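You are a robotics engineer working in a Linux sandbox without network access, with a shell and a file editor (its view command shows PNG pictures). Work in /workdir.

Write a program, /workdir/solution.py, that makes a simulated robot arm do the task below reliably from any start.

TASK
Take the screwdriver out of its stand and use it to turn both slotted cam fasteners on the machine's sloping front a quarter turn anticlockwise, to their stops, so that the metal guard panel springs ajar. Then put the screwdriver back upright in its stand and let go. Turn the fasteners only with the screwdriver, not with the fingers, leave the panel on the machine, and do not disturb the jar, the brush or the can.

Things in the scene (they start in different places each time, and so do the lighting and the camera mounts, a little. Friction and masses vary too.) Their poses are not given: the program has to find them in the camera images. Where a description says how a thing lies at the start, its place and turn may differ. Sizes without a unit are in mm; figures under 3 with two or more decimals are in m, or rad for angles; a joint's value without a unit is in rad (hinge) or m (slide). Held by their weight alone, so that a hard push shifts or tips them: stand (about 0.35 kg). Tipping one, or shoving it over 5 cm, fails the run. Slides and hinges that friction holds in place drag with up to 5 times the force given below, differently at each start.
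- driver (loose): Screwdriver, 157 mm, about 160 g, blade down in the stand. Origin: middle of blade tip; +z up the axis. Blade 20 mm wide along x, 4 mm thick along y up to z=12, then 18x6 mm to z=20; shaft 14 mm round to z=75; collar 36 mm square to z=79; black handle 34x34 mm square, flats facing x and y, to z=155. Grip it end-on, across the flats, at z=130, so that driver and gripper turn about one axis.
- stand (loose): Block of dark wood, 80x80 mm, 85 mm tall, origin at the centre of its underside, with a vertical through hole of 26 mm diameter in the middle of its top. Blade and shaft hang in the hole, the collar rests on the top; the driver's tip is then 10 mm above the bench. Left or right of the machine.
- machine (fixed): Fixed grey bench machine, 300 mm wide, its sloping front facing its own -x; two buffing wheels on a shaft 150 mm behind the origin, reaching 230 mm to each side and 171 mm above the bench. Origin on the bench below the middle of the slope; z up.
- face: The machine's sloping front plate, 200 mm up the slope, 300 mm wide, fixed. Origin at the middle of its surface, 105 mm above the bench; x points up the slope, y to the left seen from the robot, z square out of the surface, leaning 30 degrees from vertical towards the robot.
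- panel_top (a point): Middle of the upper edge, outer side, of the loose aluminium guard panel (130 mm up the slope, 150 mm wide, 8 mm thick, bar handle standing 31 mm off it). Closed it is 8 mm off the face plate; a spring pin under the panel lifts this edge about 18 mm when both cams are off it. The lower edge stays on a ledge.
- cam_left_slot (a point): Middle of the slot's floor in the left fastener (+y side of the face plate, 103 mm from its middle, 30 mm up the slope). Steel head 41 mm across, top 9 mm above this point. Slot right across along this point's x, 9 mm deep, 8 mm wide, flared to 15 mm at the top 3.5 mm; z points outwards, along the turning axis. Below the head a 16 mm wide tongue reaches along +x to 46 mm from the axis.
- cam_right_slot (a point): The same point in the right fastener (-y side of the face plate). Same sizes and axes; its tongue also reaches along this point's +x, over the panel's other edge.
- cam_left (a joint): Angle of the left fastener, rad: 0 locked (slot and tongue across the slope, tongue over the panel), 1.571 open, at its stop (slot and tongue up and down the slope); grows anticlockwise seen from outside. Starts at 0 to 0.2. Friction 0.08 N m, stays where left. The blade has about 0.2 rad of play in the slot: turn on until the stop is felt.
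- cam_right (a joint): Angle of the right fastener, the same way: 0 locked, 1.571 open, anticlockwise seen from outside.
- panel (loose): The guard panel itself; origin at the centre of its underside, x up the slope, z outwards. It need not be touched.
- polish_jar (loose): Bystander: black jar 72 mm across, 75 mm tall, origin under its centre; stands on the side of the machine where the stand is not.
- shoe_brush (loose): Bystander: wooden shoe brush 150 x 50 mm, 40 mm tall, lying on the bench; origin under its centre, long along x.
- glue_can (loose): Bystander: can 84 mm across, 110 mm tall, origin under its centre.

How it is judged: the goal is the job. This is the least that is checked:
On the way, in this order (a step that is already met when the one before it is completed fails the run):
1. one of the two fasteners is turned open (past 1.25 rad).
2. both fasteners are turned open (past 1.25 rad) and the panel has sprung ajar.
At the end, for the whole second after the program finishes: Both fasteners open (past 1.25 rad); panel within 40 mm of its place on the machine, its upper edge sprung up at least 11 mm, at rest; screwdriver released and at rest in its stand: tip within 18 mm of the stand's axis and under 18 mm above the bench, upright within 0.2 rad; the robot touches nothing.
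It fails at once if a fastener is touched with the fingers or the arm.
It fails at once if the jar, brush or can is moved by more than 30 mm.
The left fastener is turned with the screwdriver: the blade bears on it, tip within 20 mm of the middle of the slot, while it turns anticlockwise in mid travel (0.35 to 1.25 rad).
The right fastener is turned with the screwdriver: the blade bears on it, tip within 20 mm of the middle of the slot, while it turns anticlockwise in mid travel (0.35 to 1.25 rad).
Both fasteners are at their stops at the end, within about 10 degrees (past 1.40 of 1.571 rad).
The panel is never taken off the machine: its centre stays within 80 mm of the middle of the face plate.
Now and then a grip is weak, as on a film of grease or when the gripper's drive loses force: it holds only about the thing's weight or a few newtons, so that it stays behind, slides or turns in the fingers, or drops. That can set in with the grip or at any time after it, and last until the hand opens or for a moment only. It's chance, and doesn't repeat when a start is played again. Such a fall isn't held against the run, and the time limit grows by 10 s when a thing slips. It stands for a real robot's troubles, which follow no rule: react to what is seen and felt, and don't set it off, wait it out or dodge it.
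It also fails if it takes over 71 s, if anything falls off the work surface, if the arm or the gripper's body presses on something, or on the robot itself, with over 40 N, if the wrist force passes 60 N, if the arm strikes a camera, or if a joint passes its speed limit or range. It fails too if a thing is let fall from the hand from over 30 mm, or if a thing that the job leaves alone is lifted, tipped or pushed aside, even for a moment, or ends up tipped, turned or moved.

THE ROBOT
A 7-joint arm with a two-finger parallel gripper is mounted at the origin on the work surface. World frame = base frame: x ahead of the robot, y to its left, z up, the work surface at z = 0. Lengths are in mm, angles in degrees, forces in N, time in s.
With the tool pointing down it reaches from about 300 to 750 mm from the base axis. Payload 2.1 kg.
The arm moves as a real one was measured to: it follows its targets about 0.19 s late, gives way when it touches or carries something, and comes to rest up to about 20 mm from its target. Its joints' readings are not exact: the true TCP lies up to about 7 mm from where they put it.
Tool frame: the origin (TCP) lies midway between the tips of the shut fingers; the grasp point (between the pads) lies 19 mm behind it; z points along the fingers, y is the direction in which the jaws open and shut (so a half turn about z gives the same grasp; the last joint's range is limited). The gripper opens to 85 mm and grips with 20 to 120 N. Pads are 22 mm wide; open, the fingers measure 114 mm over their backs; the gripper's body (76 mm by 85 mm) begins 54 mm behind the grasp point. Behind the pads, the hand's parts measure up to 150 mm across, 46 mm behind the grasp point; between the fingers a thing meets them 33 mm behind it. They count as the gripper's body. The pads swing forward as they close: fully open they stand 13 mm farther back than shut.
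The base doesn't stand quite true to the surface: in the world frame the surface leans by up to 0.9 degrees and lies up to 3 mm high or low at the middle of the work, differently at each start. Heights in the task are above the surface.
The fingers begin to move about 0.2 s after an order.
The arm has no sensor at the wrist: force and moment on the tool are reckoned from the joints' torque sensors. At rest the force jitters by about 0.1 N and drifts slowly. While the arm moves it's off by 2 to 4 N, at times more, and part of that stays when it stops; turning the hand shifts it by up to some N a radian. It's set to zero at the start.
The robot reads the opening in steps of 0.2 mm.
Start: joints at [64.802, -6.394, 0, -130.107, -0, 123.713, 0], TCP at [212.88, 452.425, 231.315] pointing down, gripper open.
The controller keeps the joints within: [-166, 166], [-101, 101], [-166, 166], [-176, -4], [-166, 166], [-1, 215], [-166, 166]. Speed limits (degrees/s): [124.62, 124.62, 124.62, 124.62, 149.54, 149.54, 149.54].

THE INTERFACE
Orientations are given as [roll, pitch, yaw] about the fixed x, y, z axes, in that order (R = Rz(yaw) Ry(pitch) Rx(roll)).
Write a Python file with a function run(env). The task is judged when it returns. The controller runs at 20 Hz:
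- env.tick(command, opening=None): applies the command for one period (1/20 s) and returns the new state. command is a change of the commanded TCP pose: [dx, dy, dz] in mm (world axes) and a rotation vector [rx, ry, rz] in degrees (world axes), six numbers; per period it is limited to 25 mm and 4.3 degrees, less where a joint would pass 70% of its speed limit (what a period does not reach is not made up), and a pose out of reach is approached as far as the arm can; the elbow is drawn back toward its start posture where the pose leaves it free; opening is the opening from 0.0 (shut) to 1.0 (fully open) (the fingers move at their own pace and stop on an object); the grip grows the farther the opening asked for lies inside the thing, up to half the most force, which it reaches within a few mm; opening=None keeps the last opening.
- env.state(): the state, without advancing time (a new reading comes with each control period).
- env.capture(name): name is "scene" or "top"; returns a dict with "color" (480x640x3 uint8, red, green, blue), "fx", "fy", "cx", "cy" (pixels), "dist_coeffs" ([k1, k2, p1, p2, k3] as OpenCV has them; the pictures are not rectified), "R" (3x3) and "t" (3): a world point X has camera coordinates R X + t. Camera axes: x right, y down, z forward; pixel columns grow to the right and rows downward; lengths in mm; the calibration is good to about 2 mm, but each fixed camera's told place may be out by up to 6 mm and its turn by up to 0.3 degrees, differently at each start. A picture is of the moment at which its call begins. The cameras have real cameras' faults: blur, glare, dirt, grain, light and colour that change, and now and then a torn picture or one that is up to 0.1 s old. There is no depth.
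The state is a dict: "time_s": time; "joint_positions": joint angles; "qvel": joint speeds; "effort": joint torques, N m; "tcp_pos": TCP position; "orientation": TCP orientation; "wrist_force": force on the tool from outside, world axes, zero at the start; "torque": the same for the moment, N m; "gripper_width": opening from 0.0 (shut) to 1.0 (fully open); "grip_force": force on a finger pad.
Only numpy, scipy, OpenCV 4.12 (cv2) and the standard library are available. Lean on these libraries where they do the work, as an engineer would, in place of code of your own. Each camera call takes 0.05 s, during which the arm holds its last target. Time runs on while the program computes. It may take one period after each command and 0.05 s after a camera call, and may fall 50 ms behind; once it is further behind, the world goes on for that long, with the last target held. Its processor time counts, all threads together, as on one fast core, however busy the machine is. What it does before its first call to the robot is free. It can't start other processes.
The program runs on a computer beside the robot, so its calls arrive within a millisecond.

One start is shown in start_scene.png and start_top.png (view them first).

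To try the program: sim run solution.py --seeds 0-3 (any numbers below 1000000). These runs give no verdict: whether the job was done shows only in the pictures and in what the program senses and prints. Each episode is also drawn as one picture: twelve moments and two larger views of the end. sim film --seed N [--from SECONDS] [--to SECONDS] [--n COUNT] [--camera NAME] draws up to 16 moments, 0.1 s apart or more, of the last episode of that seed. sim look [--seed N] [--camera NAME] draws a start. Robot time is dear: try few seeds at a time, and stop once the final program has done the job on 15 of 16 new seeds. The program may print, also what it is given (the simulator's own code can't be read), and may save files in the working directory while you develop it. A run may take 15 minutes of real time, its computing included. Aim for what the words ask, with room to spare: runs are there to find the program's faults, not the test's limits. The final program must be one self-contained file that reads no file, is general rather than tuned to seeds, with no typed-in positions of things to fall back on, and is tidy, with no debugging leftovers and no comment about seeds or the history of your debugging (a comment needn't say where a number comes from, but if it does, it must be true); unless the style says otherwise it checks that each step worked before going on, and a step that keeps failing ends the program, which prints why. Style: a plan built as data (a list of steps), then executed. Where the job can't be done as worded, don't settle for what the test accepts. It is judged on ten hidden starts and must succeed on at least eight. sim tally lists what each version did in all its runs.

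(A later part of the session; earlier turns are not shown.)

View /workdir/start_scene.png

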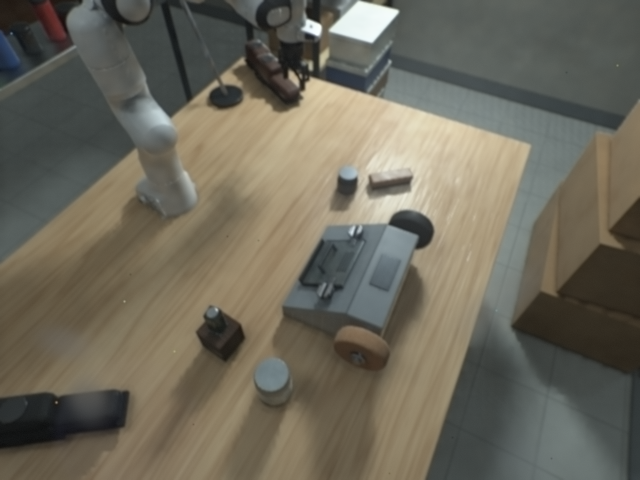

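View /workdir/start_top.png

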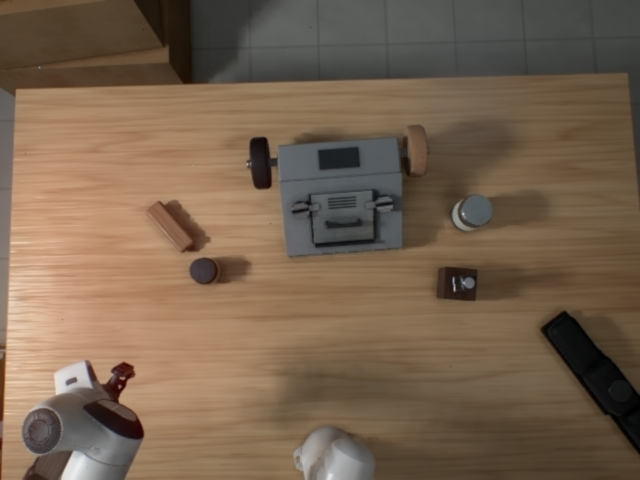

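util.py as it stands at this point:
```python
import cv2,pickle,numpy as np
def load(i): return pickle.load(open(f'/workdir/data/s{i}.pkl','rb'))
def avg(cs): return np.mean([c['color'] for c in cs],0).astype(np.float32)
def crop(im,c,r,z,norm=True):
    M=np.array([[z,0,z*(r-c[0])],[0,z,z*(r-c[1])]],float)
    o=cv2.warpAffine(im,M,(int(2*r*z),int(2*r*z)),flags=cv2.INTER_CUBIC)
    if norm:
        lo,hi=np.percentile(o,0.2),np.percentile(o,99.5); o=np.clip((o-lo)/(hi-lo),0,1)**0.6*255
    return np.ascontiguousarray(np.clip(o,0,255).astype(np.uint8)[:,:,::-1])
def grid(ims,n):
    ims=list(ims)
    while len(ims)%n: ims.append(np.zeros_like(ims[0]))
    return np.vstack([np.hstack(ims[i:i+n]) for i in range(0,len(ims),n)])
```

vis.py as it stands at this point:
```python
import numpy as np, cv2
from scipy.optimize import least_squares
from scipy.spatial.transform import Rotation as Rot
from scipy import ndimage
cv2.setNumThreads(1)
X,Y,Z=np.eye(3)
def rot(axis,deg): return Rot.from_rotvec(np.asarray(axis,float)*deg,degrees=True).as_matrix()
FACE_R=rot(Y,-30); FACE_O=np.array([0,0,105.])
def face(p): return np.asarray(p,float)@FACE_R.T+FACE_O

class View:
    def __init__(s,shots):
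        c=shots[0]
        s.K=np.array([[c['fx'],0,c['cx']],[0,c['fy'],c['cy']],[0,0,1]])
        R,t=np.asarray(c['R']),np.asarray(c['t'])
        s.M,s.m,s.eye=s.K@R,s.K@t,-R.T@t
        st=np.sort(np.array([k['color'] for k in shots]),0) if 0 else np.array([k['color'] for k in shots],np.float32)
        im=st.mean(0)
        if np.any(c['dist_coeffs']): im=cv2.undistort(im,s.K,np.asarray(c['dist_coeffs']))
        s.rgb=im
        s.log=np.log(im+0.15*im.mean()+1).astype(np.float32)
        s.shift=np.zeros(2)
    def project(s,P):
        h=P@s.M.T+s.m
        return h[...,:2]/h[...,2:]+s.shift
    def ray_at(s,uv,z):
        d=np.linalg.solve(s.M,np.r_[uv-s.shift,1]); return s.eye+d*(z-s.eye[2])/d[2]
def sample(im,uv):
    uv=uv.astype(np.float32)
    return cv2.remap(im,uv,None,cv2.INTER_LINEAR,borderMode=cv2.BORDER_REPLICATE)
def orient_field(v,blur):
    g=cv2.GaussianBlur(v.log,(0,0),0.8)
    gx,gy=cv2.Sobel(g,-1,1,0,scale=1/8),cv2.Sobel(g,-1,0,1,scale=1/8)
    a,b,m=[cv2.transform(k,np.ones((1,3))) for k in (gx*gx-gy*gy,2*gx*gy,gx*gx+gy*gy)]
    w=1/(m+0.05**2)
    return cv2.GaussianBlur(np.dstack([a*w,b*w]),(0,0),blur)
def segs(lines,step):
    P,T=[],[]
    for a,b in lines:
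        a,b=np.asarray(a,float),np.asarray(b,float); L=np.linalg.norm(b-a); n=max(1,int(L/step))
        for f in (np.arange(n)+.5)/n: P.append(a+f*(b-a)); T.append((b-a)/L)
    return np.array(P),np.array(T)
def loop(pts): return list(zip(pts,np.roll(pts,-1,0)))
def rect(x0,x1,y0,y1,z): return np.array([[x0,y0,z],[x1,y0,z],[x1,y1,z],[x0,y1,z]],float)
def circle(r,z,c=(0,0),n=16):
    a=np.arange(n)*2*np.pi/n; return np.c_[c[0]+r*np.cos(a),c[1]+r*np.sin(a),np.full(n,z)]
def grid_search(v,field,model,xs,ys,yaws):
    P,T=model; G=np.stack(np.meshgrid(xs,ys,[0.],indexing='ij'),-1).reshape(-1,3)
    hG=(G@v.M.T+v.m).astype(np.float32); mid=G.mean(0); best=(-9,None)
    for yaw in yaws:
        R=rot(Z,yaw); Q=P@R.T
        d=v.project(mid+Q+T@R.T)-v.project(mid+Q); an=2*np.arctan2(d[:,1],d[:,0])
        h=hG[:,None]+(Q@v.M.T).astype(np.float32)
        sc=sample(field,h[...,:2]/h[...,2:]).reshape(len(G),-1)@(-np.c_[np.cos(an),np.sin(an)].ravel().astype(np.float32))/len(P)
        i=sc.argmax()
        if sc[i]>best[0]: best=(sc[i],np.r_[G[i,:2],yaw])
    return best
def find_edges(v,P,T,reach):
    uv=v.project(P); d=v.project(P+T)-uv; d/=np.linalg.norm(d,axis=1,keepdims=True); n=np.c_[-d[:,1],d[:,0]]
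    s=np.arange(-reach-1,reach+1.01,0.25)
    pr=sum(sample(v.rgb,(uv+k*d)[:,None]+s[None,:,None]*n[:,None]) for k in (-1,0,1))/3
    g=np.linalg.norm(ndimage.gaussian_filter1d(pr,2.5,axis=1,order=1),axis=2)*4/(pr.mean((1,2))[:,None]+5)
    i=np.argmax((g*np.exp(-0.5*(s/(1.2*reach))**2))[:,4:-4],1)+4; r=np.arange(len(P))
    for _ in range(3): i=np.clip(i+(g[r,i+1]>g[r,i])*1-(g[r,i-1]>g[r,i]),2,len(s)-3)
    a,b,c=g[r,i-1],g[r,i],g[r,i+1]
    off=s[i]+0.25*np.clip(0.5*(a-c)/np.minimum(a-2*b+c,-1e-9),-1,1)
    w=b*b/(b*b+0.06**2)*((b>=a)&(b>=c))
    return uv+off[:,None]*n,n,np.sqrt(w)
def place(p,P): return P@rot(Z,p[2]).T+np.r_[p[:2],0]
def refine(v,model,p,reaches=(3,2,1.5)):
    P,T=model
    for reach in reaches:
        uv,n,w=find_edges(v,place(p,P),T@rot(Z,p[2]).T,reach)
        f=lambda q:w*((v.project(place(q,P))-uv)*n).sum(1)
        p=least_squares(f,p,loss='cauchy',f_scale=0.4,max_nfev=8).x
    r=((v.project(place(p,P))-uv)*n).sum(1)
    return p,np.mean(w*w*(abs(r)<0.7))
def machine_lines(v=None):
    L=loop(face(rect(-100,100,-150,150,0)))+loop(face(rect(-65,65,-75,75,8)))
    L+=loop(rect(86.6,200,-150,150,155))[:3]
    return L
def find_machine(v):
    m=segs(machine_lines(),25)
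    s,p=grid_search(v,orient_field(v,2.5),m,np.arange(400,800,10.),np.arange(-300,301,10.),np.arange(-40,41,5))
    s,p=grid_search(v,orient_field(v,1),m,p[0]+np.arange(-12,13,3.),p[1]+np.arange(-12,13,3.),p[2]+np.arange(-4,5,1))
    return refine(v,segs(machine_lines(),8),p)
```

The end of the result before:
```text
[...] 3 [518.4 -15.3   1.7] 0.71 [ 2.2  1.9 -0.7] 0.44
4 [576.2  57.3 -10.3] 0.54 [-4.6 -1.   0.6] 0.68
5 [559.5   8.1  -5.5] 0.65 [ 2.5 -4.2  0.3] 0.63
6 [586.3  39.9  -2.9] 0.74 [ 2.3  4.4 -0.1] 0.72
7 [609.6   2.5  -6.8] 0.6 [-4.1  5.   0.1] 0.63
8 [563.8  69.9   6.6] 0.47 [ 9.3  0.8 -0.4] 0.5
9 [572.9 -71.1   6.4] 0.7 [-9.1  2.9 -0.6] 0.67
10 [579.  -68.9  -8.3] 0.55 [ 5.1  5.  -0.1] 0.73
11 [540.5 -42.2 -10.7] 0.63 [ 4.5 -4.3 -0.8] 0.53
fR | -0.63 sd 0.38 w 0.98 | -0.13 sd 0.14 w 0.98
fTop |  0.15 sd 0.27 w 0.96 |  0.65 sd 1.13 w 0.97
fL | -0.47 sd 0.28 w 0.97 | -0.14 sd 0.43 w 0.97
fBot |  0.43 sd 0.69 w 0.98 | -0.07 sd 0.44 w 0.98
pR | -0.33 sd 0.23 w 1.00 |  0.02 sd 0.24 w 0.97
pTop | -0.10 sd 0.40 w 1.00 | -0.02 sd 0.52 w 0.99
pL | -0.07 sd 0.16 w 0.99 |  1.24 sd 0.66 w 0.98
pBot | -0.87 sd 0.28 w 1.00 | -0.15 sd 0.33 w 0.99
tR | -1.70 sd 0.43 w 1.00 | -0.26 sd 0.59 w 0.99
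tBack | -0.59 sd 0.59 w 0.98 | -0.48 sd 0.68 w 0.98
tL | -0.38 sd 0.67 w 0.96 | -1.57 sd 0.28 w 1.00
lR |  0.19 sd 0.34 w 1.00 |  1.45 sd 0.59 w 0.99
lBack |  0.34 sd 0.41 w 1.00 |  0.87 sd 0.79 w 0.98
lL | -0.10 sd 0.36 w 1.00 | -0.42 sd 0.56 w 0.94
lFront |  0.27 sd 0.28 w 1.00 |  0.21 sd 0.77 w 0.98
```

```bash
cd /workdir; python3 - <<'E'
s=open('vis.py').read()
s=s[:s.index('def machine_lines')]+'''def machine_lines(v=None):
    L=loop(face(rect(-100,100,-148.7,148.7,0)))+loop(face(rect(-65,65,-75,75,8)))
    L+=loop(rect(86.6,179,-148,148,155))[:3]+loop(rect(110,160,-50,50,156))
    return L
'''+s[s.index('def find_machine'):]
s+='''
def hull_lines(v,pose,pts):
    i=cv2.convexHull(v.project(place(pose,pts)).astype(np.float32),returnPoints=False).ravel()
    return loop(pts[i])
def box(h,z0,z1): return np.r_[rect(-h,h,-h,h,z0),rect(-h,h,-h,h,z1)]
def stand_lines(v,pose):
    return hull_lines(v,pose,box(40,0,85))
def stand_search(v,field,p,span,step,yaws):
    g=np.arange(-span,span+.1,step)
    return max((grid_search(v,field,segs(stand_lines(v,np.r_[p[:2],a]),10),p[0]+g,p[1]+g,[a]) for a in yaws),key=lambda b:b[0])
def find_stand(top,scene,machine):
    xs,ys=np.arange(200,800,5.),np.arange(-600,600,5.)
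    G=np.stack(np.meshgrid(xs,ys,[60.],indexing='ij'),-1)[:,:,0]
    dark=0
    for v in (top,scene):
        g=sample(v.log[...,0],v.project(G))
        dark=dark+cv2.blur(g,(33,33))-cv2.blur(g,(13,13))
    L=(G-np.r_[machine[:2],0])@rot(Z,machine[2])
    dark[(L[...,0]>-110)&(L[...,0]<220)&(abs(L[...,1])<175)]=0
    pk=np.argwhere((dark==ndimage.maximum_filter(dark,15))&(dark>0))
    pk=sorted(pk,key=lambda k:-dark[tuple(k)])[:6]
    F=[orient_field(v,1) for v in (top,scene)]
    out=[]
    for k in pk:
        s,p=stand_search(top,F[0],G[tuple(k)],24,4,np.arange(-45,45,7.5))
        s2,p2=stand_search(scene,F[1],p,16,4,[p[2]])
        out.append((s+s2,p,p2))
    out.sort(key=lambda b:-b[0])
    print([round(float(o[0]),2) for o in out],end=' ')
    return [refine(v,segs(stand_lines(v,p),5),p,(2,1.5))[0] for v,p in zip((top,scene),out[0][1:])]
def find_cap(v,p):
    g=np.arange(-12,12.1,1.)
    G=np.stack(np.meshgrid(g+p[0],g+p[1],[0.]),-1).reshape(-1,1,3)
    ring=lambda r:sample(v.log,v.project(G+circle(r,167,n=24))).mean(2)
    sc=np.sqrt(np.maximum(ring(12)-ring(18),0)).mean(1)
    return refine(v,segs(loop(circle(15,167)),5),np.r_[G[sc.argmax(),0,:2],0],(1.5,))[0][:2]
def handle_yaw(v,c):
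    yaws=np.arange(-45,45,1.5); f=orient_field(v,0.3); out=[]
    for a in yaws:
        pose=np.r_[c,a]
        e=(v.eye-np.r_[c,0])@rot(Z,a)
        L=loop(rect(-17,17,-17,17,165))
        L+=[l for l in loop(rect(-18,18,-18,18,88)) if (l[0]+l[1])[:2]@e[:2]>0]
        out.append(grid_search(v,f,segs(L,3),c[0]+np.r_[-1,0,1.],c[1]+np.r_[-1,0,1.],[a])[0])
    return yaws,np.array(out)
'''
open('vis.py','w').write(s)
E
cat > t4.py <<'E'
from util import *; from vis import *; import time
ims=[]
for i in range(12):
    d=load(i); v=View(d['top']); w=View(d['scene']); p,q=find_machine(v)
    t=time.time(); s=find_stand(v,w,p); t=time.time()-t
    c=find_cap(v,s[0]); ya,sc=handle_yaw(v,c); a=ya[sc.argmax()]
    print(i,s[0].round(1),(s[1]-s[0]).round(1),(c-s[0][:2]).round(1),a,sc.max().round(2),sc.mean().round(2),round(t,2))
    for u,ss in ((v,s[0]),(w,s[1])):
        cc=u.project(np.r_[ss[:2],85]); im=crop(u.rgb,cc,32,5)
        f=lambda P:tuple(((u.project(P)-cc+32)*5).round().astype(int))
        for P in place(ss,box(40,0,85)): cv2.circle(im,f(P),2,(0,255,0),-1)
        for P in place(np.r_[ss[:2]+c-s[0][:2],a],box(17,89,165)): cv2.circle(im,f(P),2,(0,255,255),-1)
        ims.append(im)
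cv2.imwrite('z.png',grid(ims,6))
E
python3 t4.py
```

View /workdir/z.png

```text
[1.4, 0.69, 0.61, 0.59, 0.41, 0.37] 0 [513.2 347.  -28.6] [-13.3   9.6  -1.2] [-0.6 -0.4] -30.0 0.37 0.24 0.08
[1.25, 0.68, 0.67, 0.56, 0.43, 0.41] 1 [420.1 336.2  -4. ] [  8.2 -11.7   5. ] [ 1.8 -2.5] -10.5 0.4 0.27 0.07
[1.25, 0.73, 0.71, 0.4, 0.39, 0.36] 2 [ 435.2 -266.1  -15.7] [-5.7  1.9 -3.3] [ 0.6 -1.3] -31.5 0.54 0.32 0.07
[1.41, 0.7, 0.65, 0.43, 0.36, 0.3] 3 [458.9 343.6  -2.4] [ 0.7 -1.2  4. ] [ 0.4 -0.8] -10.5 0.27 0.15 0.07
[1.4, 0.73, 0.72, 0.42, 0.24, 0.06] 4 [ 479.4 -313.4   -2.9] [-7.  -4.  -0.7] [-0.3  1.4] 1.5 0.52 0.27 0.07
[1.47, 0.67, 0.6, 0.41, 0.37, 0.13] 5 [ 379.1 -329.6  -17.4] [ 3.  -9.8 -2.8] [ 2. -2.] -21.0 0.39 0.29 0.07
[1.2, 0.83, 0.56, 0.47, 0.3, 0.29] 6 [448.3 327.   12.7] [-1.5  7.6  2.3] [-1.4 -1.7] 21.0 0.35 0.19 0.07
[1.49, 0.7, 0.6, 0.36, 0.25, 0.14] 7 [ 398.9 -280.5  -15.9] [-6.2  2.5 -3. ] [-1.9 -1.2] 4.5 0.54 0.29 0.12
[1.46, 0.77, 0.76, 0.51, 0.47, 0.41] 8 [359.  350.6  -2.3] [ 8.6 -4.2  5.8] [-2.   1.2] 12.0 0.38 0.19 0.07
[1.46, 0.73, 0.66, 0.38, 0.38, 0.26] 9 [464.5 293.8 -34.2] [-12.9   4.5  -4.8] [0.1 2.3] -16.5 0.35 0.23 0.07
[1.46, 0.75, 0.49, 0.38, 0.36, 0.33] 10 [412.1 318.7  -5.7] [ 2.4 11.6  2.6] [1.  1.6] 1.5 0.35 0.15 0.07
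[1.1, 0.68, 0.56, 0.34, 0.31, 0.21] 11 [401.5 350.1   3. ] [ 5.9 -8.7  3.9] [1.8 1.7] -4.5 0.24 0.11 0.07
```

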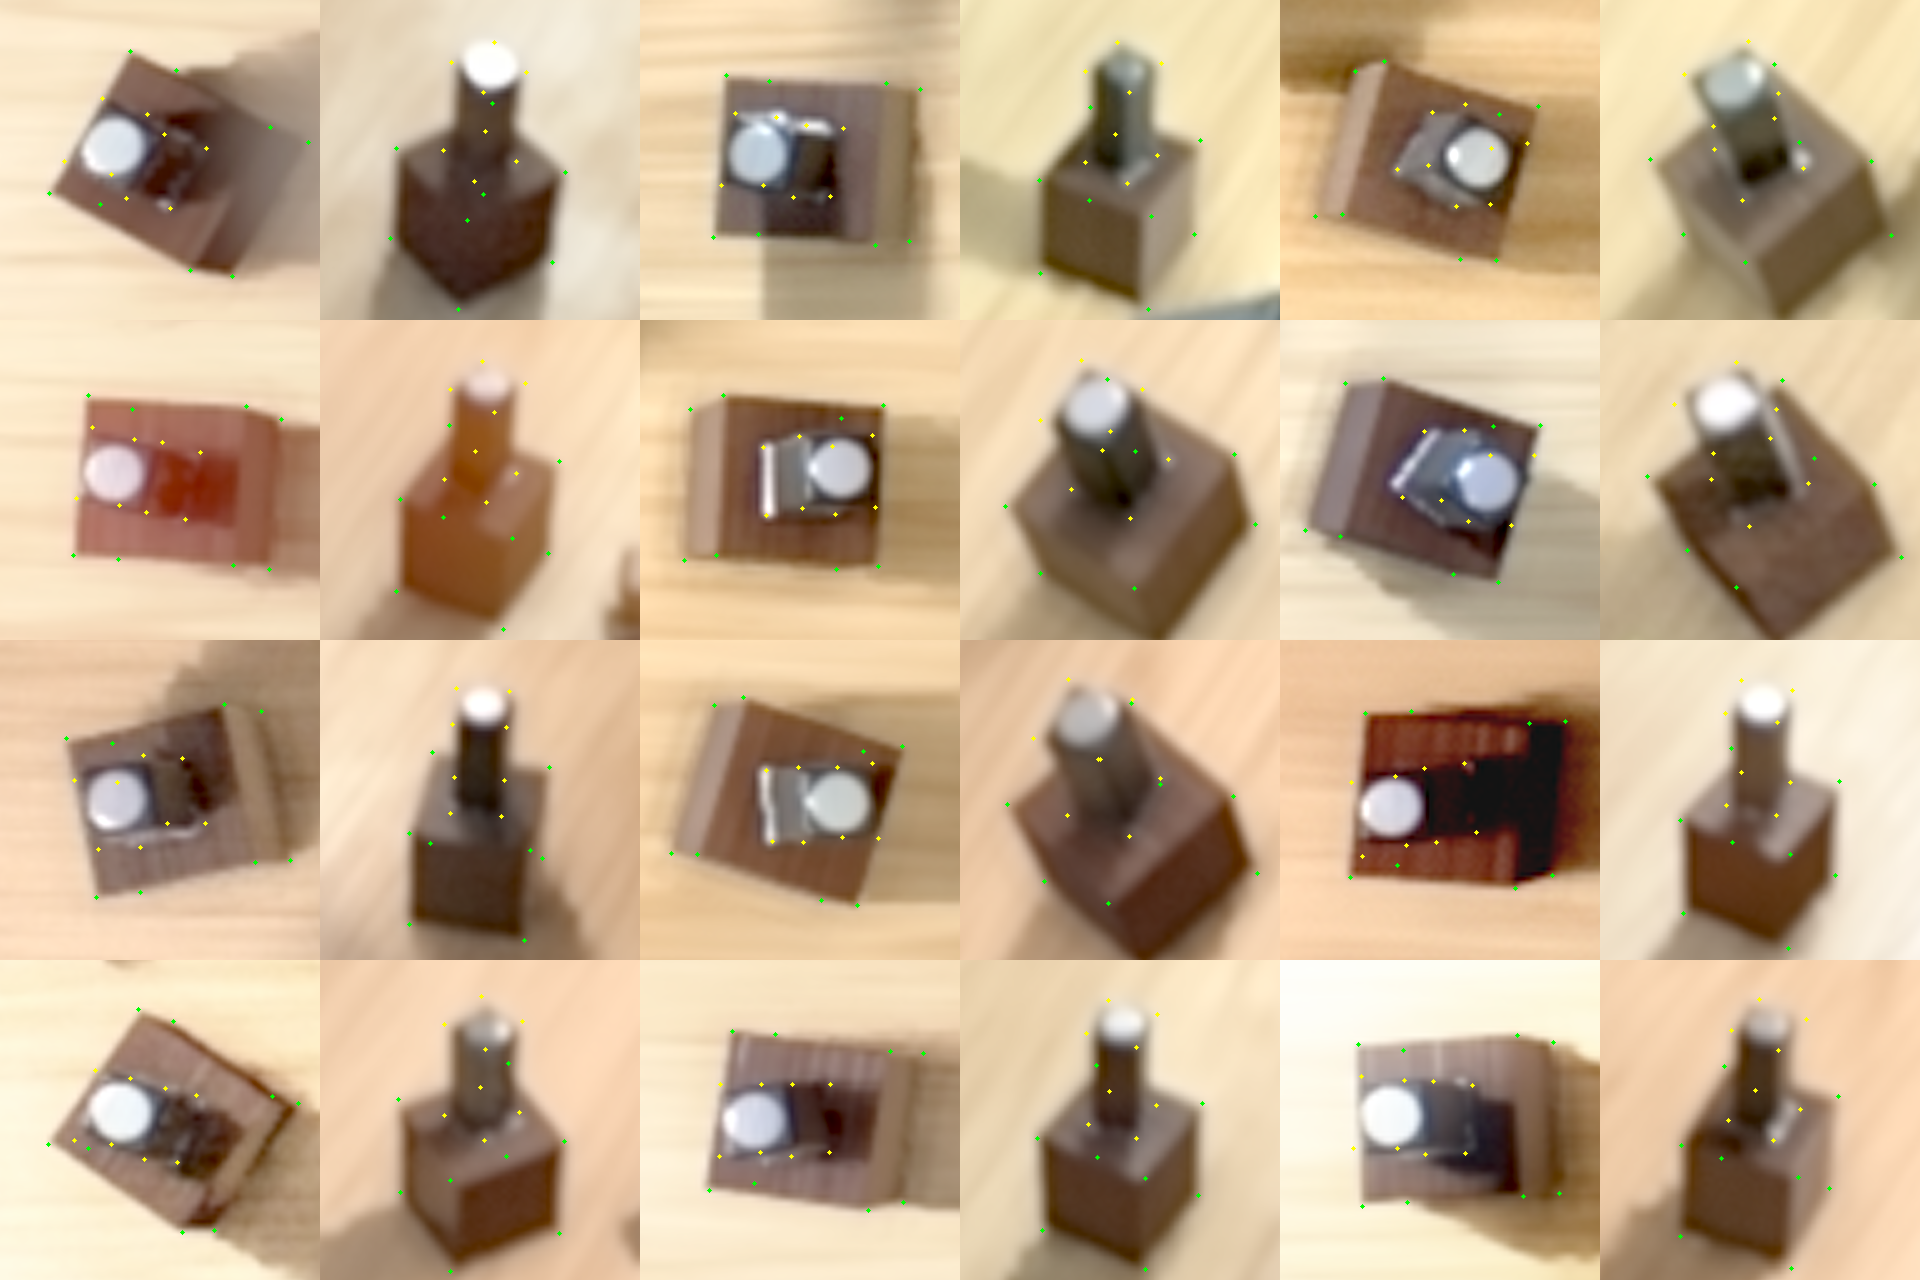

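```bash
cd /workdir; cat > arm0.py <<'E'
import pickle
def down(yaw): return rot(Z,yaw)@rot(X,180)
def rv(R): return Rot.from_matrix(R).as_rotvec(degrees=True)
def ex(v): return Rot.from_rotvec(v,degrees=True).as_matrix()
class Arm:
    def __init__(s,env):
        s.env=env; s.log=[]; s.read(env.state()); s.gp,s.gR=s.p.copy(),s.R.copy(); s.cp,s.cR=s.p.copy(),s.R.copy(); s.bp,s.br=np.zeros(3),np.zeros(3); s.tag=''
    def read(s,st):
        s.st=st; s.p=np.array(st['tcp_pos']); s.R=Rot.from_euler('xyz',st['orientation'],degrees=True).as_matrix()
    def tick(s,op=None):
        p,R=s.gp+s.bp,ex(s.br)@s.gR
        s.read(s.env.tick(np.r_[p-s.cp,rv(R@s.cR.T)],op)); s.cp,s.cR=p,R
        s.log.append(dict(s.st,gp=s.gp.copy(),gR=s.gR.copy(),cp=p,cR=R,R=s.R,tag=s.tag))
    def move(s,p,R,v=350,w=70):
        p0,R0=s.gp,s.gR; d=rv(R@R0.T); n=int(20*1.5*max(np.linalg.norm(p-p0)/v,np.linalg.norm(d)/w,.3))
        for k in range(1,n+1):
            u=k/n;u=u*u*(3-2*u); s.gp=p0+u*(p-p0); s.gR=ex(u*d)@R0; s.tick()
    def wait(s,n,op=None):
        for _ in range(n): s.tick(op)
    def settle(s,n,k=0.12):
        for _ in range(n):
            s.bp=s.bp+k*(s.gp-s.p); s.br=s.br+k*rv(s.gR@s.R.T); s.tick()
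E
cat > e1_body.py <<'E'
def run(env):
    a=Arm(env); shots=[]
    def look(tag,n=2):
        d={k:[env.capture(k) for _ in range(n)] for k in ('top','scene')}; d['st']=a.log[-1] if a.log else None; d['tag']=tag; shots.append(d); return d
    d=look('start',3); v,w=View(d['top']),View(d['scene'])
    m,_=find_machine(v); s=find_stand(v,w,m); c=find_cap(v,s[0]); ya,sc=handle_yaw(v,c); yaw=ya[sc.argmax()]
    c=c+0.35*(s[1]-s[0])[:2]
    print(m,s,c,yaw,env.state()['time_s'])
    def go(tag,p,R,n=25):
        a.tag=tag; a.move(np.array(p,float),R); a.tag=tag+'w'; a.wait(10); e0=(a.p-a.gp).round(1),rv(a.R@a.gR.T).round(1); a.tag=tag+'s'; a.settle(n)
        print(tag,*e0,'->',(a.p-a.gp).round(1),rv(a.R@a.gR.T).round(1),'bias',a.bp.round(1),a.br.round(1),'F',a.st['wrist_force'].round(1),a.st['torque'].round(2),a.st['joint_positions'].round())
    go('above',[*c,230],down(yaw)); look('above')
    go('grasp',[*c,121],down(yaw)); look('grasp')
    a.tag='close'; a.wait(25,0.0); print('width',a.st['gripper_width']*85,a.st['grip_force'],a.st['wrist_force']); look('closed')
    go('lift',[*c,250],down(yaw)); look('lift'); print('width',a.st['gripper_width']*85)
    Rm=rot(Z,m[2])
    for tag,tip,tilt,ps in (('f0',[-190,0,150],30,-90),('f1',[-190,0,150],30,-45),('f2',[-190,0,150],30,0),('f3',[-190,0,150],55,-90),('cl',face([30,103,55]),30,-90),('cr',face([30,-103,55]),30,-90),('cr0',face([30,-103,55]),30,0)):
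        R=Rm@rot(Y,-tilt)@down(ps); go(tag,place(m,np.array(tip,float))-111*R[:,2],R); look(tag)
    pickle.dump(dict(log=a.log,shots=shots,m=m,s=s),open('/workdir/data/e1_%d.pkl'%m[0],'wb'))
E
cat vis.py arm0.py e1_body.py > e1.py; sim run e1.py --seeds 2-3
```

```text
seed 2: ran (36.22 s, 0.22 s of it while the program computed)
  peaks (forces smoothed over 0.04 s; joint_speed as a share of its limit): {'wrist_N': 3.8, 'joint_speed': 0.8}
  printed:
    [1.25, 0.74, 0.71, 0.4, 0.39, 0.35] [587.58594562 -32.73174706  -9.73554109] [array([ 435.24523622, -266.02815603,  -15.7106897 ]), array([ 429.59259788, -264.22915946,  -19.08526531])] [ 433.84476058 -266.65379205] -28.5 0.5167
    above [-4.4  2.2 -2. ] [-0.6  0.6 -0.5] -> [ 0.8 -0.5 -0.2] [-0.1 -0.   0. ] bias [ 4.7 -2.   1.9] [ 0.7 -0.5  0.6] F [-0.7 -1.3  2.9] [-0.06  0.21  0.02] [ -15.   -5.  -16. -128.   -2.  124.   -2.]
    grasp [ 1.7 -1.5 -5.6] [0.2 0.8 0.1] -> [0.3 1.2 0.2] [ 0.4 -0.1  0. ] bias [-3.4  1.7  4.6] [-0.1 -1.1  0.4] F [-2.7 -1.9 -0.8] [ 0.18 -0.02 -0.08] [ -24.    5.   -8. -135.    2.  139.   -4.]
    width 33.858665105386414 7.88818359375 [-2.3664469  -3.22119064 -0.5634875 ]
    lift [1.9 2.6 5.6] [ 0.  -2.3  0.7] -> [ 0.4 -0.5 -0.1] [-0.   0.1 -0. ] bias [-1.4 -3.3  3.6] [-0.2  1.5 -1. ] F [-1.5 -3.3 -0.4] [0.23 0.03 0.04] [ -29.   -6.   -2. -127.   -0.  121.   -3.]
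    width 0.0
    f0 [ 1.4 -2.7  6.4] [-1.5  1.8  0. ] -> [-0.3 -2.2  5.6] [-0.8 -0.9 -0.3] bias [-1.   0.6  0. ] [ 0.1 -1.   0.9] F [-3.4  1.7 -1.6] [ 0.31  0.87 -0.05] [ -37.  -88.   52. -175.   65.  118.   64.]
    f1 [0.2 1.8 2.8] [-0.1 -0.8  0.2] -> [-1.3 -1.6 -0.7] [-0.1 -0.  -0.1] bias [ 0.6  0.5 -3.6] [0.5 0.3 0.8] F [-2.4 -0.8 -0.9] [ 0.31  0.94 -0.01] [ -38.  -88.   53. -175.   66.  117.   18.]
    f2 [-1.1  1.4 -5.7] [ 1.2  0.7 -0.2] -> [ 0.5  0.1 -0.4] [0.  0.1 0.2] bias [ 1.7 -0.6  6.6] [-1.1 -1.   0.8] F [-2.6 -1.  -1.9] [ 0.38  0.86 -0.14] [ -36.  -85.   52. -175.   64.  119.  -27.]
    f3 [104.8  11.5  66. ] [-0.2  2.   2.3] -> [13.3  2.4 -1.4] [0.2 2.  0.7] bias [-203.1  -60.2 -154.8] [-6.9  1.4 -8.6] F [-1.3 -0.8 -1.2] [0.22 1.15 0.2 ] [  -3.  -54.   43. -175.  164.  189.  -27.]
    cl [-10.3  -7.7  -6. ] [ 2.1 -3.5 -3.5] -> [ -4.3  -2.4 -12.3] [ 0.2 -1.3 -0.2] bias [-174.1  -36.2 -136.9] [-11.   9.  -2.] F [-3.1 -0.5 -1.1] [0.29 0.89 0.15] [  52.    7.  -37. -113.  164.  214.  -53.]
    cr [ 22.1 115.7 -19.5] [ 0.2  1.2 -0.5] -> [ 2.5 26.4 -4.5] [-1.4  0.3 -0.7] bias [-223.5 -319.7  -95.1] [-12.5   6.6  -1.3] F [-3.  -0.6 -1. ] [0.25 0.8  0.06] [ -97.    5.   92. -118.  165.  213.  -76.]
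    cr0 [-19.6  17.  -93.7] [ 0.1 10.5 -3.7] -> [-4.8 -1.  -3.3] [-1.6  0.7 -1. ] bias [-196.5 -379.9   42.3] [-13.4  -9.2   5.5] F [-2.4 -1.8 -1.7] [ 0.41  0.82 -0.11] [-101.    8.   94. -118.  161.  214. -165.]
seed 3: stopped at 22.81 s: the arm or the gripper's body pressed on something with over 40 N (22.81 s, 0.25 s of it while the program computed)
  peaks (forces smoothed over 0.04 s; joint_speed as a share of its limit): {'wrist_N': 4.73, 'joint_speed': 0.69}
  printed:
    [1.41, 0.69, 0.65, 0.44, 0.37, 0.3] [518.40691937 -14.98334083   1.90353296] [array([458.88054928, 343.59136768,  -2.39390623]), array([459.59372266, 342.45670504,   1.61702172])] [459.50628415 342.40655634] -10.5 0.55
    above [ 2.1 -2.4 -3.5] [-0.2 -1.3  1.3] -> [ 0.3  0.4 -0.4] [ 0.   0.1 -0.1] bias [-1.9  3.3  3. ] [ 0.2  1.4 -1.3] F [-1.  -3.8 -3. ] [-0.16  0.27 -0.16] [  43.    6.   -7. -115.    1.  121.   47.]
    grasp [-1.3 -0.8 -4.8] [-1.3  1.5 -0.5] -> [-1.3  0.8  0.3] [ 0.3  0.2 -0.5] bias [-4.4 -1.7  5.1] [ 1.2 -0.4  0.2] F [ 1.3 -1.  -1.8] [ 0.    0.07 -0.01] [  40.   14.   -3. -122.    2.  136.   47.]
    width 33.162939110070255 60.52725434303284 [ 1.21633418 -1.75899108 -1.30412357]
    lift [-3.   1.7  2.5] [ 1.7 -0.7 -0.1] -> [ 0.9  0.3 -0.3] [-0.   0.1  0.4] bias [ 2.3 -0.3  6.9] [-0.7  0.4 -0.4] F [-0.7 -1.4 -3.7] [-0.02  0.18 -0.06] [  38.    5.   -2. -114.    0.  118.   47.]
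    width 33.162939110070255
    f0 [19.8 53.5 13.8] [-3.8  5.5 11.3] -> [30.6 -8.8 30.1] [-0.1  1.6 -1. ] bias [-77.6 -39.6 -64.1] [ 5.5 -8.9 -9.3] F [-1.4 -2.2 -4.2] [ 0.06  1.33 -0.11] [  37.  -99.  -41. -175.  -57.  101.  122.]
    f1 [33.5  6.6 32.2] [-3.3  0.6 -3.2] -> [30.2 -5.8 29.4] [-0.1  1.8 -0.1] bias [-171.2  -34.6 -156.7] [ 12.2 -12.8  -5.4] F [-2.2 -4.4 -3.4] [-0.1   1.4  -0.28] [  37.  -99.  -41. -175.  -57.  101.   77.]
    f2 [51.3  6.9 49.6] [-4.  -4.7 -4.9] -> [29.5 -6.8 28.9] [-0.1  1.9  0.1] bias [-283.1  -28.4 -268.6] [ 19.5 -11.1  -0.3] F [-0.1 -3.6 -2.2] [-0.17  1.23 -0.25] [  37.  -99.  -42. -175.  -57.  101.   31.]
seed 2 drawn, picture: /workdir/pics/film_14_2.png
seed 3 drawn, picture: /workdir/pics/film_14_3.png
2 run
```

View /workdir/pics/film_14_3.png

```bash
cd /workdir; cat > kin.py <<'E'
import numpy as np
from scipy.spatial.transform import Rotation as Rot
DH=[(0,333,0),(0,0,-90),(0,316,90),(82.5,0,90),(-82.5,384,-90),(0,0,90),(88,0,90)]
def fk(q,L=0):
    T=np.eye(4);fr=[]
    for (a,d,al),t in zip(DH,np.radians(q)):
        al=np.radians(al);ca,sa,c,s=np.cos(al),np.sin(al),np.cos(t),np.sin(t)
        T=T@np.array([[c,-s,0,a],[s*ca,c*ca,-sa,-d*sa],[s*sa,c*sa,ca,d*ca],[0,0,0,1]]);fr.append(T)
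    p=T[:3,3]+L*T[:3,2]
    J=np.array([np.r_[np.cross(f[:3,2],p-f[:3,3])/1000,f[:3,2]] for f in fr]).T
    return p,T[:3,:3],J
E
python3 - <<'E'
from kin import *; import pickle
np.set_printoptions(precision=2,suppress=True,linewidth=200)
print(fk([64.802,-6.394,0,-130.107,0,123.713,0])[:2])
d=pickle.load(open('data/e1_587.pkl','rb'));L=d['log']
for l in L[:250:3]: print('%.2f'%l['time_s'],l['tag'],l['tcp_pos']-l['gp'],l['cp']-l['gp'],l['wrist_force'],l['torque'],'%.1f %.1f'%(l['gripper_width']*85,l['grip_force']))
E
```

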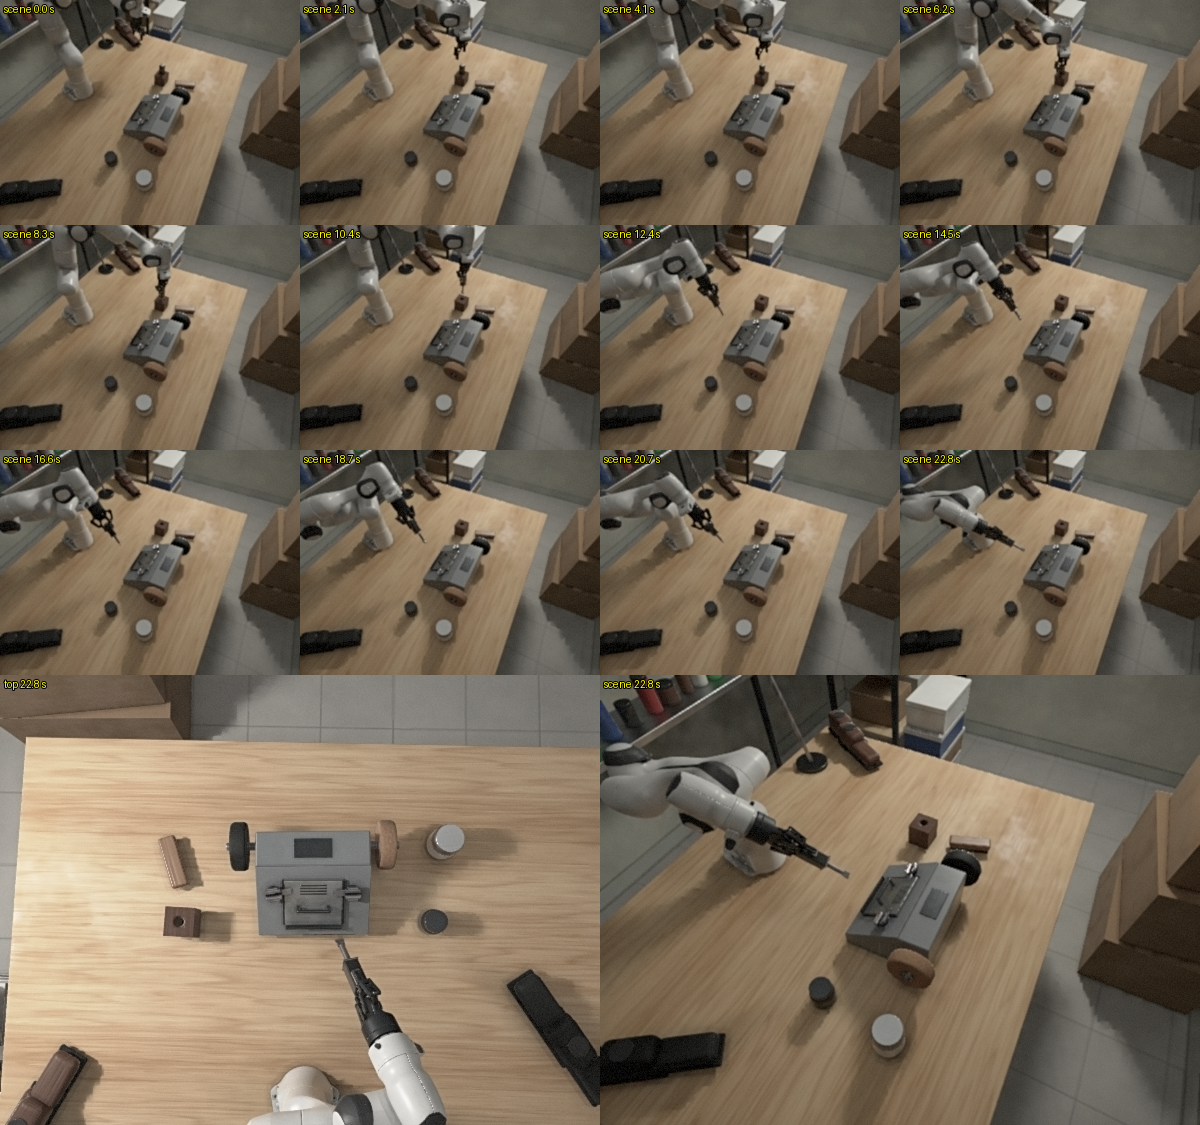

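```text
(array([212.88, 452.43, 511.72]), array([[ 0.43,  0.9 ,  0.  ],
       [ 0.9 , -0.43, -0.  ],
       [ 0.  ,  0.  , -1.  ]]))
0.57 above [-0.15  0.49 -0.02] [0. 0. 0.] [ 0.   -0.13  0.03] [ 0.01  0.   -0.  ] 85.1 0.0
0.72 above [-2.44  8.04 -0.01] [0. 0. 0.] [-0.13 -0.   -0.  ] [0.01 0.02 0.  ] 85.1 0.0
0.87 above [-5.26 21.61 -1.21] [0. 0. 0.] [-1.02  0.22  0.4 ] [ 0.09  0.   -0.04] 85.1 0.0
1.02 above [-6.25 34.2  -4.46] [0. 0. 0.] [-0.13 -0.19  0.89] [ 0.1  -0.05 -0.06] 85.1 0.0
1.17 above [-6.57 43.93 -5.96] [0. 0. 0.] [-0.72 -1.51  1.72] [ 0.08 -0.16 -0.16] 85.1 0.0
1.32 above [-7.   51.56 -5.38] [0. 0. 0.] [-0.45  0.13  1.02] [ 0.04 -0.09 -0.03] 85.1 0.0
1.47 above [-6.76 57.27 -4.26] [0. 0. 0.] [ 1.16 -1.19 -0.82] [ 0.17  0.09 -0.02] 85.1 0.0
1.62 above [-5.94 61.6  -3.67] [0. 0. 0.] [-0.17 -0.51 -0.59] [ 0.11  0.03 -0.05] 85.1 0.0
1.77 above [-5.23 63.98 -3.53] [0. 0. 0.] [-1.24 -1.31 -2.59] [ 0.25  0.08 -0.15] 85.1 0.0
1.92 above [-5.51 64.1  -3.  ] [0. 0. 0.] [ 0.03 -0.21  0.5 ] [-0.    0.01 -0.01] 85.1 0.0
2.07 above [-6.31 63.14 -2.15] [0. 0. 0.] [-0.07 -2.5  -1.03] [ 0.17  0.06 -0.08] 85.1 0.0
2.22 above [-7.69 61.78 -1.3 ] [0. 0. 0.] [-1.75 -1.24  0.9 ] [-0.03 -0.04 -0.16] 85.1 0.0
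2.37 above [-9.63 60.48 -0.7 ] [0. 0. 0.] [ 0.18 -1.48  0.81] [ 0.07 -0.08 -0.07] 85.1 0.0
2.52 above [-16.68  59.1   -2.33] [0. 0. 0.] [-0.96 -0.97 -3.08] [ 0.21  0.08 -0.08] 85.1 0.0
2.67 above [-23.3   58.39  -0.61] [0. 0. 0.] [-2.44 -2.56  0.32] [ 0.02  0.06 -0.15] 85.1 0.0
2.82 above [-25.2   56.55   2.24] [0. 0. 0.] [-1.66 -2.19  0.67] [ 0.01  0.08 -0.09] 85.1 0.0
2.97 above [-24.6   51.03   3.18] [0. 0. 0.] [-1.72 -2.   -1.72] [ 0.16  0.02 -0.1 ] 85.1 0.0
3.12 above [-23.16  45.68   2.81] [0. 0. 0.] [-1.23 -2.48 -0.1 ] [ 0.09  0.06 -0.03] 85.1 0.0
3.27 above [-20.73  39.58   2.22] [0. 0. 0.] [-1.18 -2.96  1.  ] [ 0.03  0.09 -0.01] 85.1 0.0
3.42 above [-17.65  31.89   1.54] [0. 0. 0.] [ 0.33 -2.23 -0.02] [0.07 0.12 0.07] 85.1 0.0
3.57 above [-13.95  22.22   0.58] [0. 0. 0.] [-1.25 -2.39  1.06] [ 0.02  0.07 -0.01] 85.1 0.0
3.72 above [-10.01  10.11  -0.74] [0. 0. 0.] [-1.88 -3.19  0.43] [ 0.07  0.03 -0.03] 85.1 0.0
3.87 abovew [-6.74  2.13 -1.94] [0. 0. 0.] [-2.38 -2.    1.94] [-0.05  0.07 -0.11] 85.1 0.0
4.02 abovew [-5.05  1.45 -2.52] [0. 0. 0.] [-2.28 -1.82  1.79] [ 0.02  0.07 -0.08] 85.1 0.0
4.17 abovew [-4.47  2.16 -2.21] [0. 0. 0.] [-2.16 -1.99  2.13] [ 0.03  0.1  -0.05] 85.1 0.0
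4.32 aboves [-4.41  2.1  -1.73] [ 1.06 -0.53  0.47] [-1.91 -1.85  2.41] [ 0.01  0.13 -0.03] 85.1 0.0
4.47 aboves [-4.06  2.13 -1.22] [ 2.62 -1.3   1.04] [-1.26 -1.44  2.67] [-0.02  0.18 -0.01] 85.1 0.0
4.62 aboves [-2.98  1.46 -0.49] [ 3.97 -1.99  1.39] [-1.11 -1.11  3.07] [-0.08  0.2  -0.02] 85.1 0.0
4.77 aboves [-1.62  0.53 -0.03] [ 4.88 -2.4   1.5 ] [-0.81 -1.3   2.72] [-0.05  0.2   0.  ] 85.1 0.0
4.92 aboves [-0.44 -0.09 -0.04] [ 5.31 -2.51  1.5 ] [-0.44 -1.43  2.76] [-0.07  0.22  0.04] 85.1 0.0
5.07 aboves [ 0.37 -0.36 -0.22] [ 5.36 -2.43  1.54] [-0.54 -1.33  2.57] [-0.05  0.21  0.02] 85.1 0.0
5.22 aboves [ 0.71 -0.41 -0.41] [ 5.18 -2.3   1.65] [-0.59 -1.39  2.7 ] [-0.05  0.21  0.03] 85.1 0.0
5.37 aboves [ 0.76 -0.42 -0.36] [ 4.92 -2.15  1.8 ] [-0.64 -1.29  2.76] [-0.06  0.21  0.02] 85.1 0.0
5.72 grasp [ 0.67 -0.64  3.66] [ 4.74 -2.04  1.88] [-0.74 -1.35  2.96] [-0.07  0.21  0.02] 85.1 0.0
5.87 grasp [ 0.76 -0.41 43.6 ] [ 4.74 -2.04  1.88] [-1.14 -1.57  4.68] [-0.05  0.26  0.02] 85.1 0.0
6.02 grasp [ 4.56 -1.33 70.96] [ 4.74 -2.04  1.88] [-1.64 -0.67  3.35] [ 0.01  0.05 -0.09] 85.1 0.0
6.17 graspw [ 4.23 -0.81 35.96] [ 4.74 -2.04  1.88] [-1.58 -1.44 -0.56] [ 0.09  0.07 -0.03] 85.1 0.0
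6.32 graspw [ 1.01 -0.55 -0.39] [ 4.74 -2.04  1.88] [ 0.52 -3.84 -2.74] [0.24 0.1  0.19] 85.1 0.0
6.47 graspw [ 0.36 -0.49 -8.08] [ 4.74 -2.04  1.88] [-1.04 -2.92 -1.02] [ 0.21 -0.04  0.05] 85.1 0.0
6.62 graspw [ 1.71 -1.5  -5.64] [ 4.74 -2.04  1.88] [-1.82 -2.79 -0.99] [ 0.23 -0.04 -0.01] 85.1 0.0
6.77 grasps [ 2.35 -1.84 -3.99] [ 4.03 -1.45  3.67] [-1.15 -2.6  -1.34] [ 0.26 -0.01  0.04] 85.1 0.0
6.92 grasps [ 2.97 -1.92 -2.67] [ 3.11 -0.77  4.96] [-1.21 -2.39 -1.19] [ 0.22 -0.01  0.03] 85.1 0.0
7.07 grasps [ 3.71 -2.03 -0.97] [ 1.95 -0.06  5.72] [-1.67 -2.62 -0.85] [0.22 0.01 0.  ] 85.1 0.0
7.22 grasps [ 4.38 -2.24  0.64] [0.53 0.69 5.86] [-2.29 -2.14 -0.31] [ 0.16 -0.   -0.06] 85.1 0.0
7.37 grasps [ 4.   -1.79  1.29] [-1.04  1.47  5.52] [-2.45 -1.73 -0.33] [ 0.16 -0.01 -0.09] 85.1 0.0
7.52 grasps [ 2.45 -0.62  1.02] [-2.31  1.97  5.08] [-2.59 -1.8  -0.54] [ 0.17 -0.   -0.09] 85.1 0.0
7.67 grasps [1.18 0.41 0.6 ] [-3.03  2.07  4.76] [-2.71 -1.95 -0.56] [ 0.17 -0.01 -0.09] 85.1 0.0
7.82 grasps [0.4  1.09 0.26] [-3.34  1.82  4.6 ] [-2.78 -1.83 -0.85] [ 0.19 -0.01 -0.09] 85.1 0.0
8.17 close [0.04 1.47 0.08] [-3.39  1.69  4.56] [-2.57 -2.13 -0.56] [ 0.17 -0.   -0.07] 85.1 0.0
8.32 close [0.15 1.56 0.1 ] [-3.39  1.69  4.56] [-2.56 -2.11 -0.7 ] [ 0.17 -0.02 -0.07] 79.5 0.0
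8.47 close [0.21 1.68 0.09] [-3.39  1.69  4.56] [-2.43 -2.09 -0.6 ] [ 0.18 -0.   -0.06] 58.7 0.0
8.62 close [0.21 1.26 0.29] [-3.39  1.69  4.56] [-2.94 -2.96 -0.14] [ 0.02  0.08 -0.05] 35.9 0.3
8.77 close [-0.53  1.07  0.54] [-3.39  1.69  4.56] [-2.77 -2.76 -0.91] [ 0.04 -0.01 -0.04] 33.2 59.7
8.92 close [-0.49  0.98  0.52] [-3.39  1.69  4.56] [-2.15 -3.76 -1.64] [-0.21  0.11 -0.  ] 33.6 25.1
9.07 close [-0.6   0.93  0.45] [-3.39  1.69  4.56] [-2.26 -3.17 -0.7 ] [-0.05  0.12 -0.02] 33.9 7.9
9.22 close [-0.59  0.91  0.44] [-3.39  1.69  4.56] [-2.31 -3.18 -0.53] [-0.06  0.13 -0.02] 33.9 7.9
9.57 lift [-0.58  0.85 -2.55] [-3.39  1.69  4.56] [-2.38 -3.25 -0.43] [-0.07  0.14 -0.03] 33.9 7.9
9.72 lift [ -0.21   0.54 -37.12] [-3.39  1.69  4.56] [-2.5  -3.   -2.37] [-0.02  0.2  -0.02] 33.9 7.7
9.87 lift [  1.06  -0.09 -71.73] [-3.39  1.69  4.56] [-2.93 -2.42 -4.31] [-0.05  0.19 -0.06] 33.9 5.9
10.02 lift [  3.55   0.07 -60.78] [-3.39  1.69  4.56] [-2.76 -2.19 -1.14] [ 0.15 -0.03 -0.11] 23.4 0.0
10.17 liftw [  5.02   1.09 -12.04] [-3.39  1.69  4.56] [-1.38 -2.34  0.82] [ 0.27 -0.04 -0.01] 0.7 0.0
10.32 liftw [2.93 2.37 8.74] [-3.39  1.69  4.56] [-2.09 -2.15 -0.15] [0.3  0.1  0.02] 0.0 0.0
10.47 liftw [2.26 2.41 7.89] [-3.39  1.69  4.56] [-2.12 -2.33 -1.64] [ 0.28  0.06 -0.02] 0.0 0.0
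10.62 lifts [1.83 2.63 4.68] [-3.62  1.38  3.89] [-2.11 -2.64 -1.59] [ 0.26  0.05 -0.02] 0.0 0.0
10.77 lifts [1.39 2.4  3.01] [-4.24  0.44  2.44] [-1.43 -2.36 -1.04] [0.22 0.06 0.01] 0.0 0.0
10.92 lifts [-0.23  2.1   1.08] [-4.58 -0.37  1.56] [-1.42 -3.1  -1.34] [0.27 0.05 0.05] 0.0 0.0
11.07 lifts [-2.18  2.2  -1.17] [-4.25 -1.14  1.46] [-1.3  -3.5  -1.38] [0.29 0.05 0.07] 0.0 0.0
11.22 lifts [-2.96  2.25 -2.23] [-3.32 -1.95  2.06] [-1.34 -2.93 -0.75] [0.23 0.07 0.05] 0.0 0.0
11.37 lifts [-2.24  1.63 -1.71] [-2.31 -2.7   2.83] [-1.63 -3.11 -0.47] [0.22 0.04 0.02] 0.0 0.0
11.52 lifts [-1.04  0.7  -0.83] [-1.65 -3.18  3.34] [-1.69 -3.42 -0.54] [0.23 0.02 0.03] 0.0 0.0
11.67 lifts [-0.1  -0.05 -0.3 ] [-1.4  -3.34  3.57] [-1.82 -3.32 -0.86] [ 0.25 -0.    0.02] 0.0 0.0
11.82 lifts [ 0.39 -0.45 -0.14] [-1.44 -3.26  3.65] [-1.53 -3.31 -0.43] [0.23 0.03 0.04] 0.0 0.0
12.17 f0 [ 2.69 -7.31  0.  ] [-1.44 -3.26  3.65] [-1.52 -3.23 -0.49] [0.22 0.04 0.05] 0.0 0.0
12.32 f0 [  9.28 -24.61   0.18] [-1.44 -3.26  3.65] [-0.93 -4.12 -0.32] [0.17 0.01 0.09] 0.0 0.0
12.47 f0 [ 16.48 -40.44  -1.23] [-1.44 -3.26  3.65] [-1.29 -3.65 -0.3 ] [0.07 0.01 0.03] 0.0 0.0
12.62 f0 [ 23.49 -50.53  -1.7 ] [-1.44 -3.26  3.65] [-2.83 -3.57 -0.78] [ 0.07 -0.04 -0.02] 0.0 0.0
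12.77 f0 [ 27.93 -55.79  -0.29] [-1.44 -3.26  3.65] [-2.59 -2.34 -0.41] [ 0.01  0.13 -0.02] 0.0 0.0
12.92 f0 [ 29.84 -54.84   1.9 ] [-1.44 -3.26  3.65] [-3.15 -3.26 -0.02] [0.05 0.29 0.09] 0.0 0.0
13.07 f0 [ 29.31 -47.94   3.37] [-1.44 -3.26  3.65] [-1.66 -0.79 -1.32] [0.08 0.37 0.01] 0.0 0.0
13.22 f0 [ 25.73 -36.74   3.49] [-1.44 -3.26  3.65] [-4.16 -0.86 -0.63] [0.16 0.51 0.07] 0.0 0.0
13.37 f0 [ 19.03 -23.78   2.41] [-1.44 -3.26  3.65] [-3.3  -0.34 -0.57] [0.24 0.66 0.13] 0.0 0.0
13.52 f0 [12.72 -9.53  1.61] [-1.44 -3.26  3.65] [-5.27  0.28 -0.11] [0.33 0.8  0.15] 0.0 0.0
13.67 f0w [ 6.81  6.24 -0.14] [-1.44 -3.26  3.65] [-1.5   2.54 -2.31] [0.44 0.77 0.06] 0.0 0.0
13.82 f0w [1.93 2.12 2.17] [-1.44 -3.26  3.65] [-1.36  0.86 -2.38] [ 0.29  0.72 -0.01] 0.0 0.0
```

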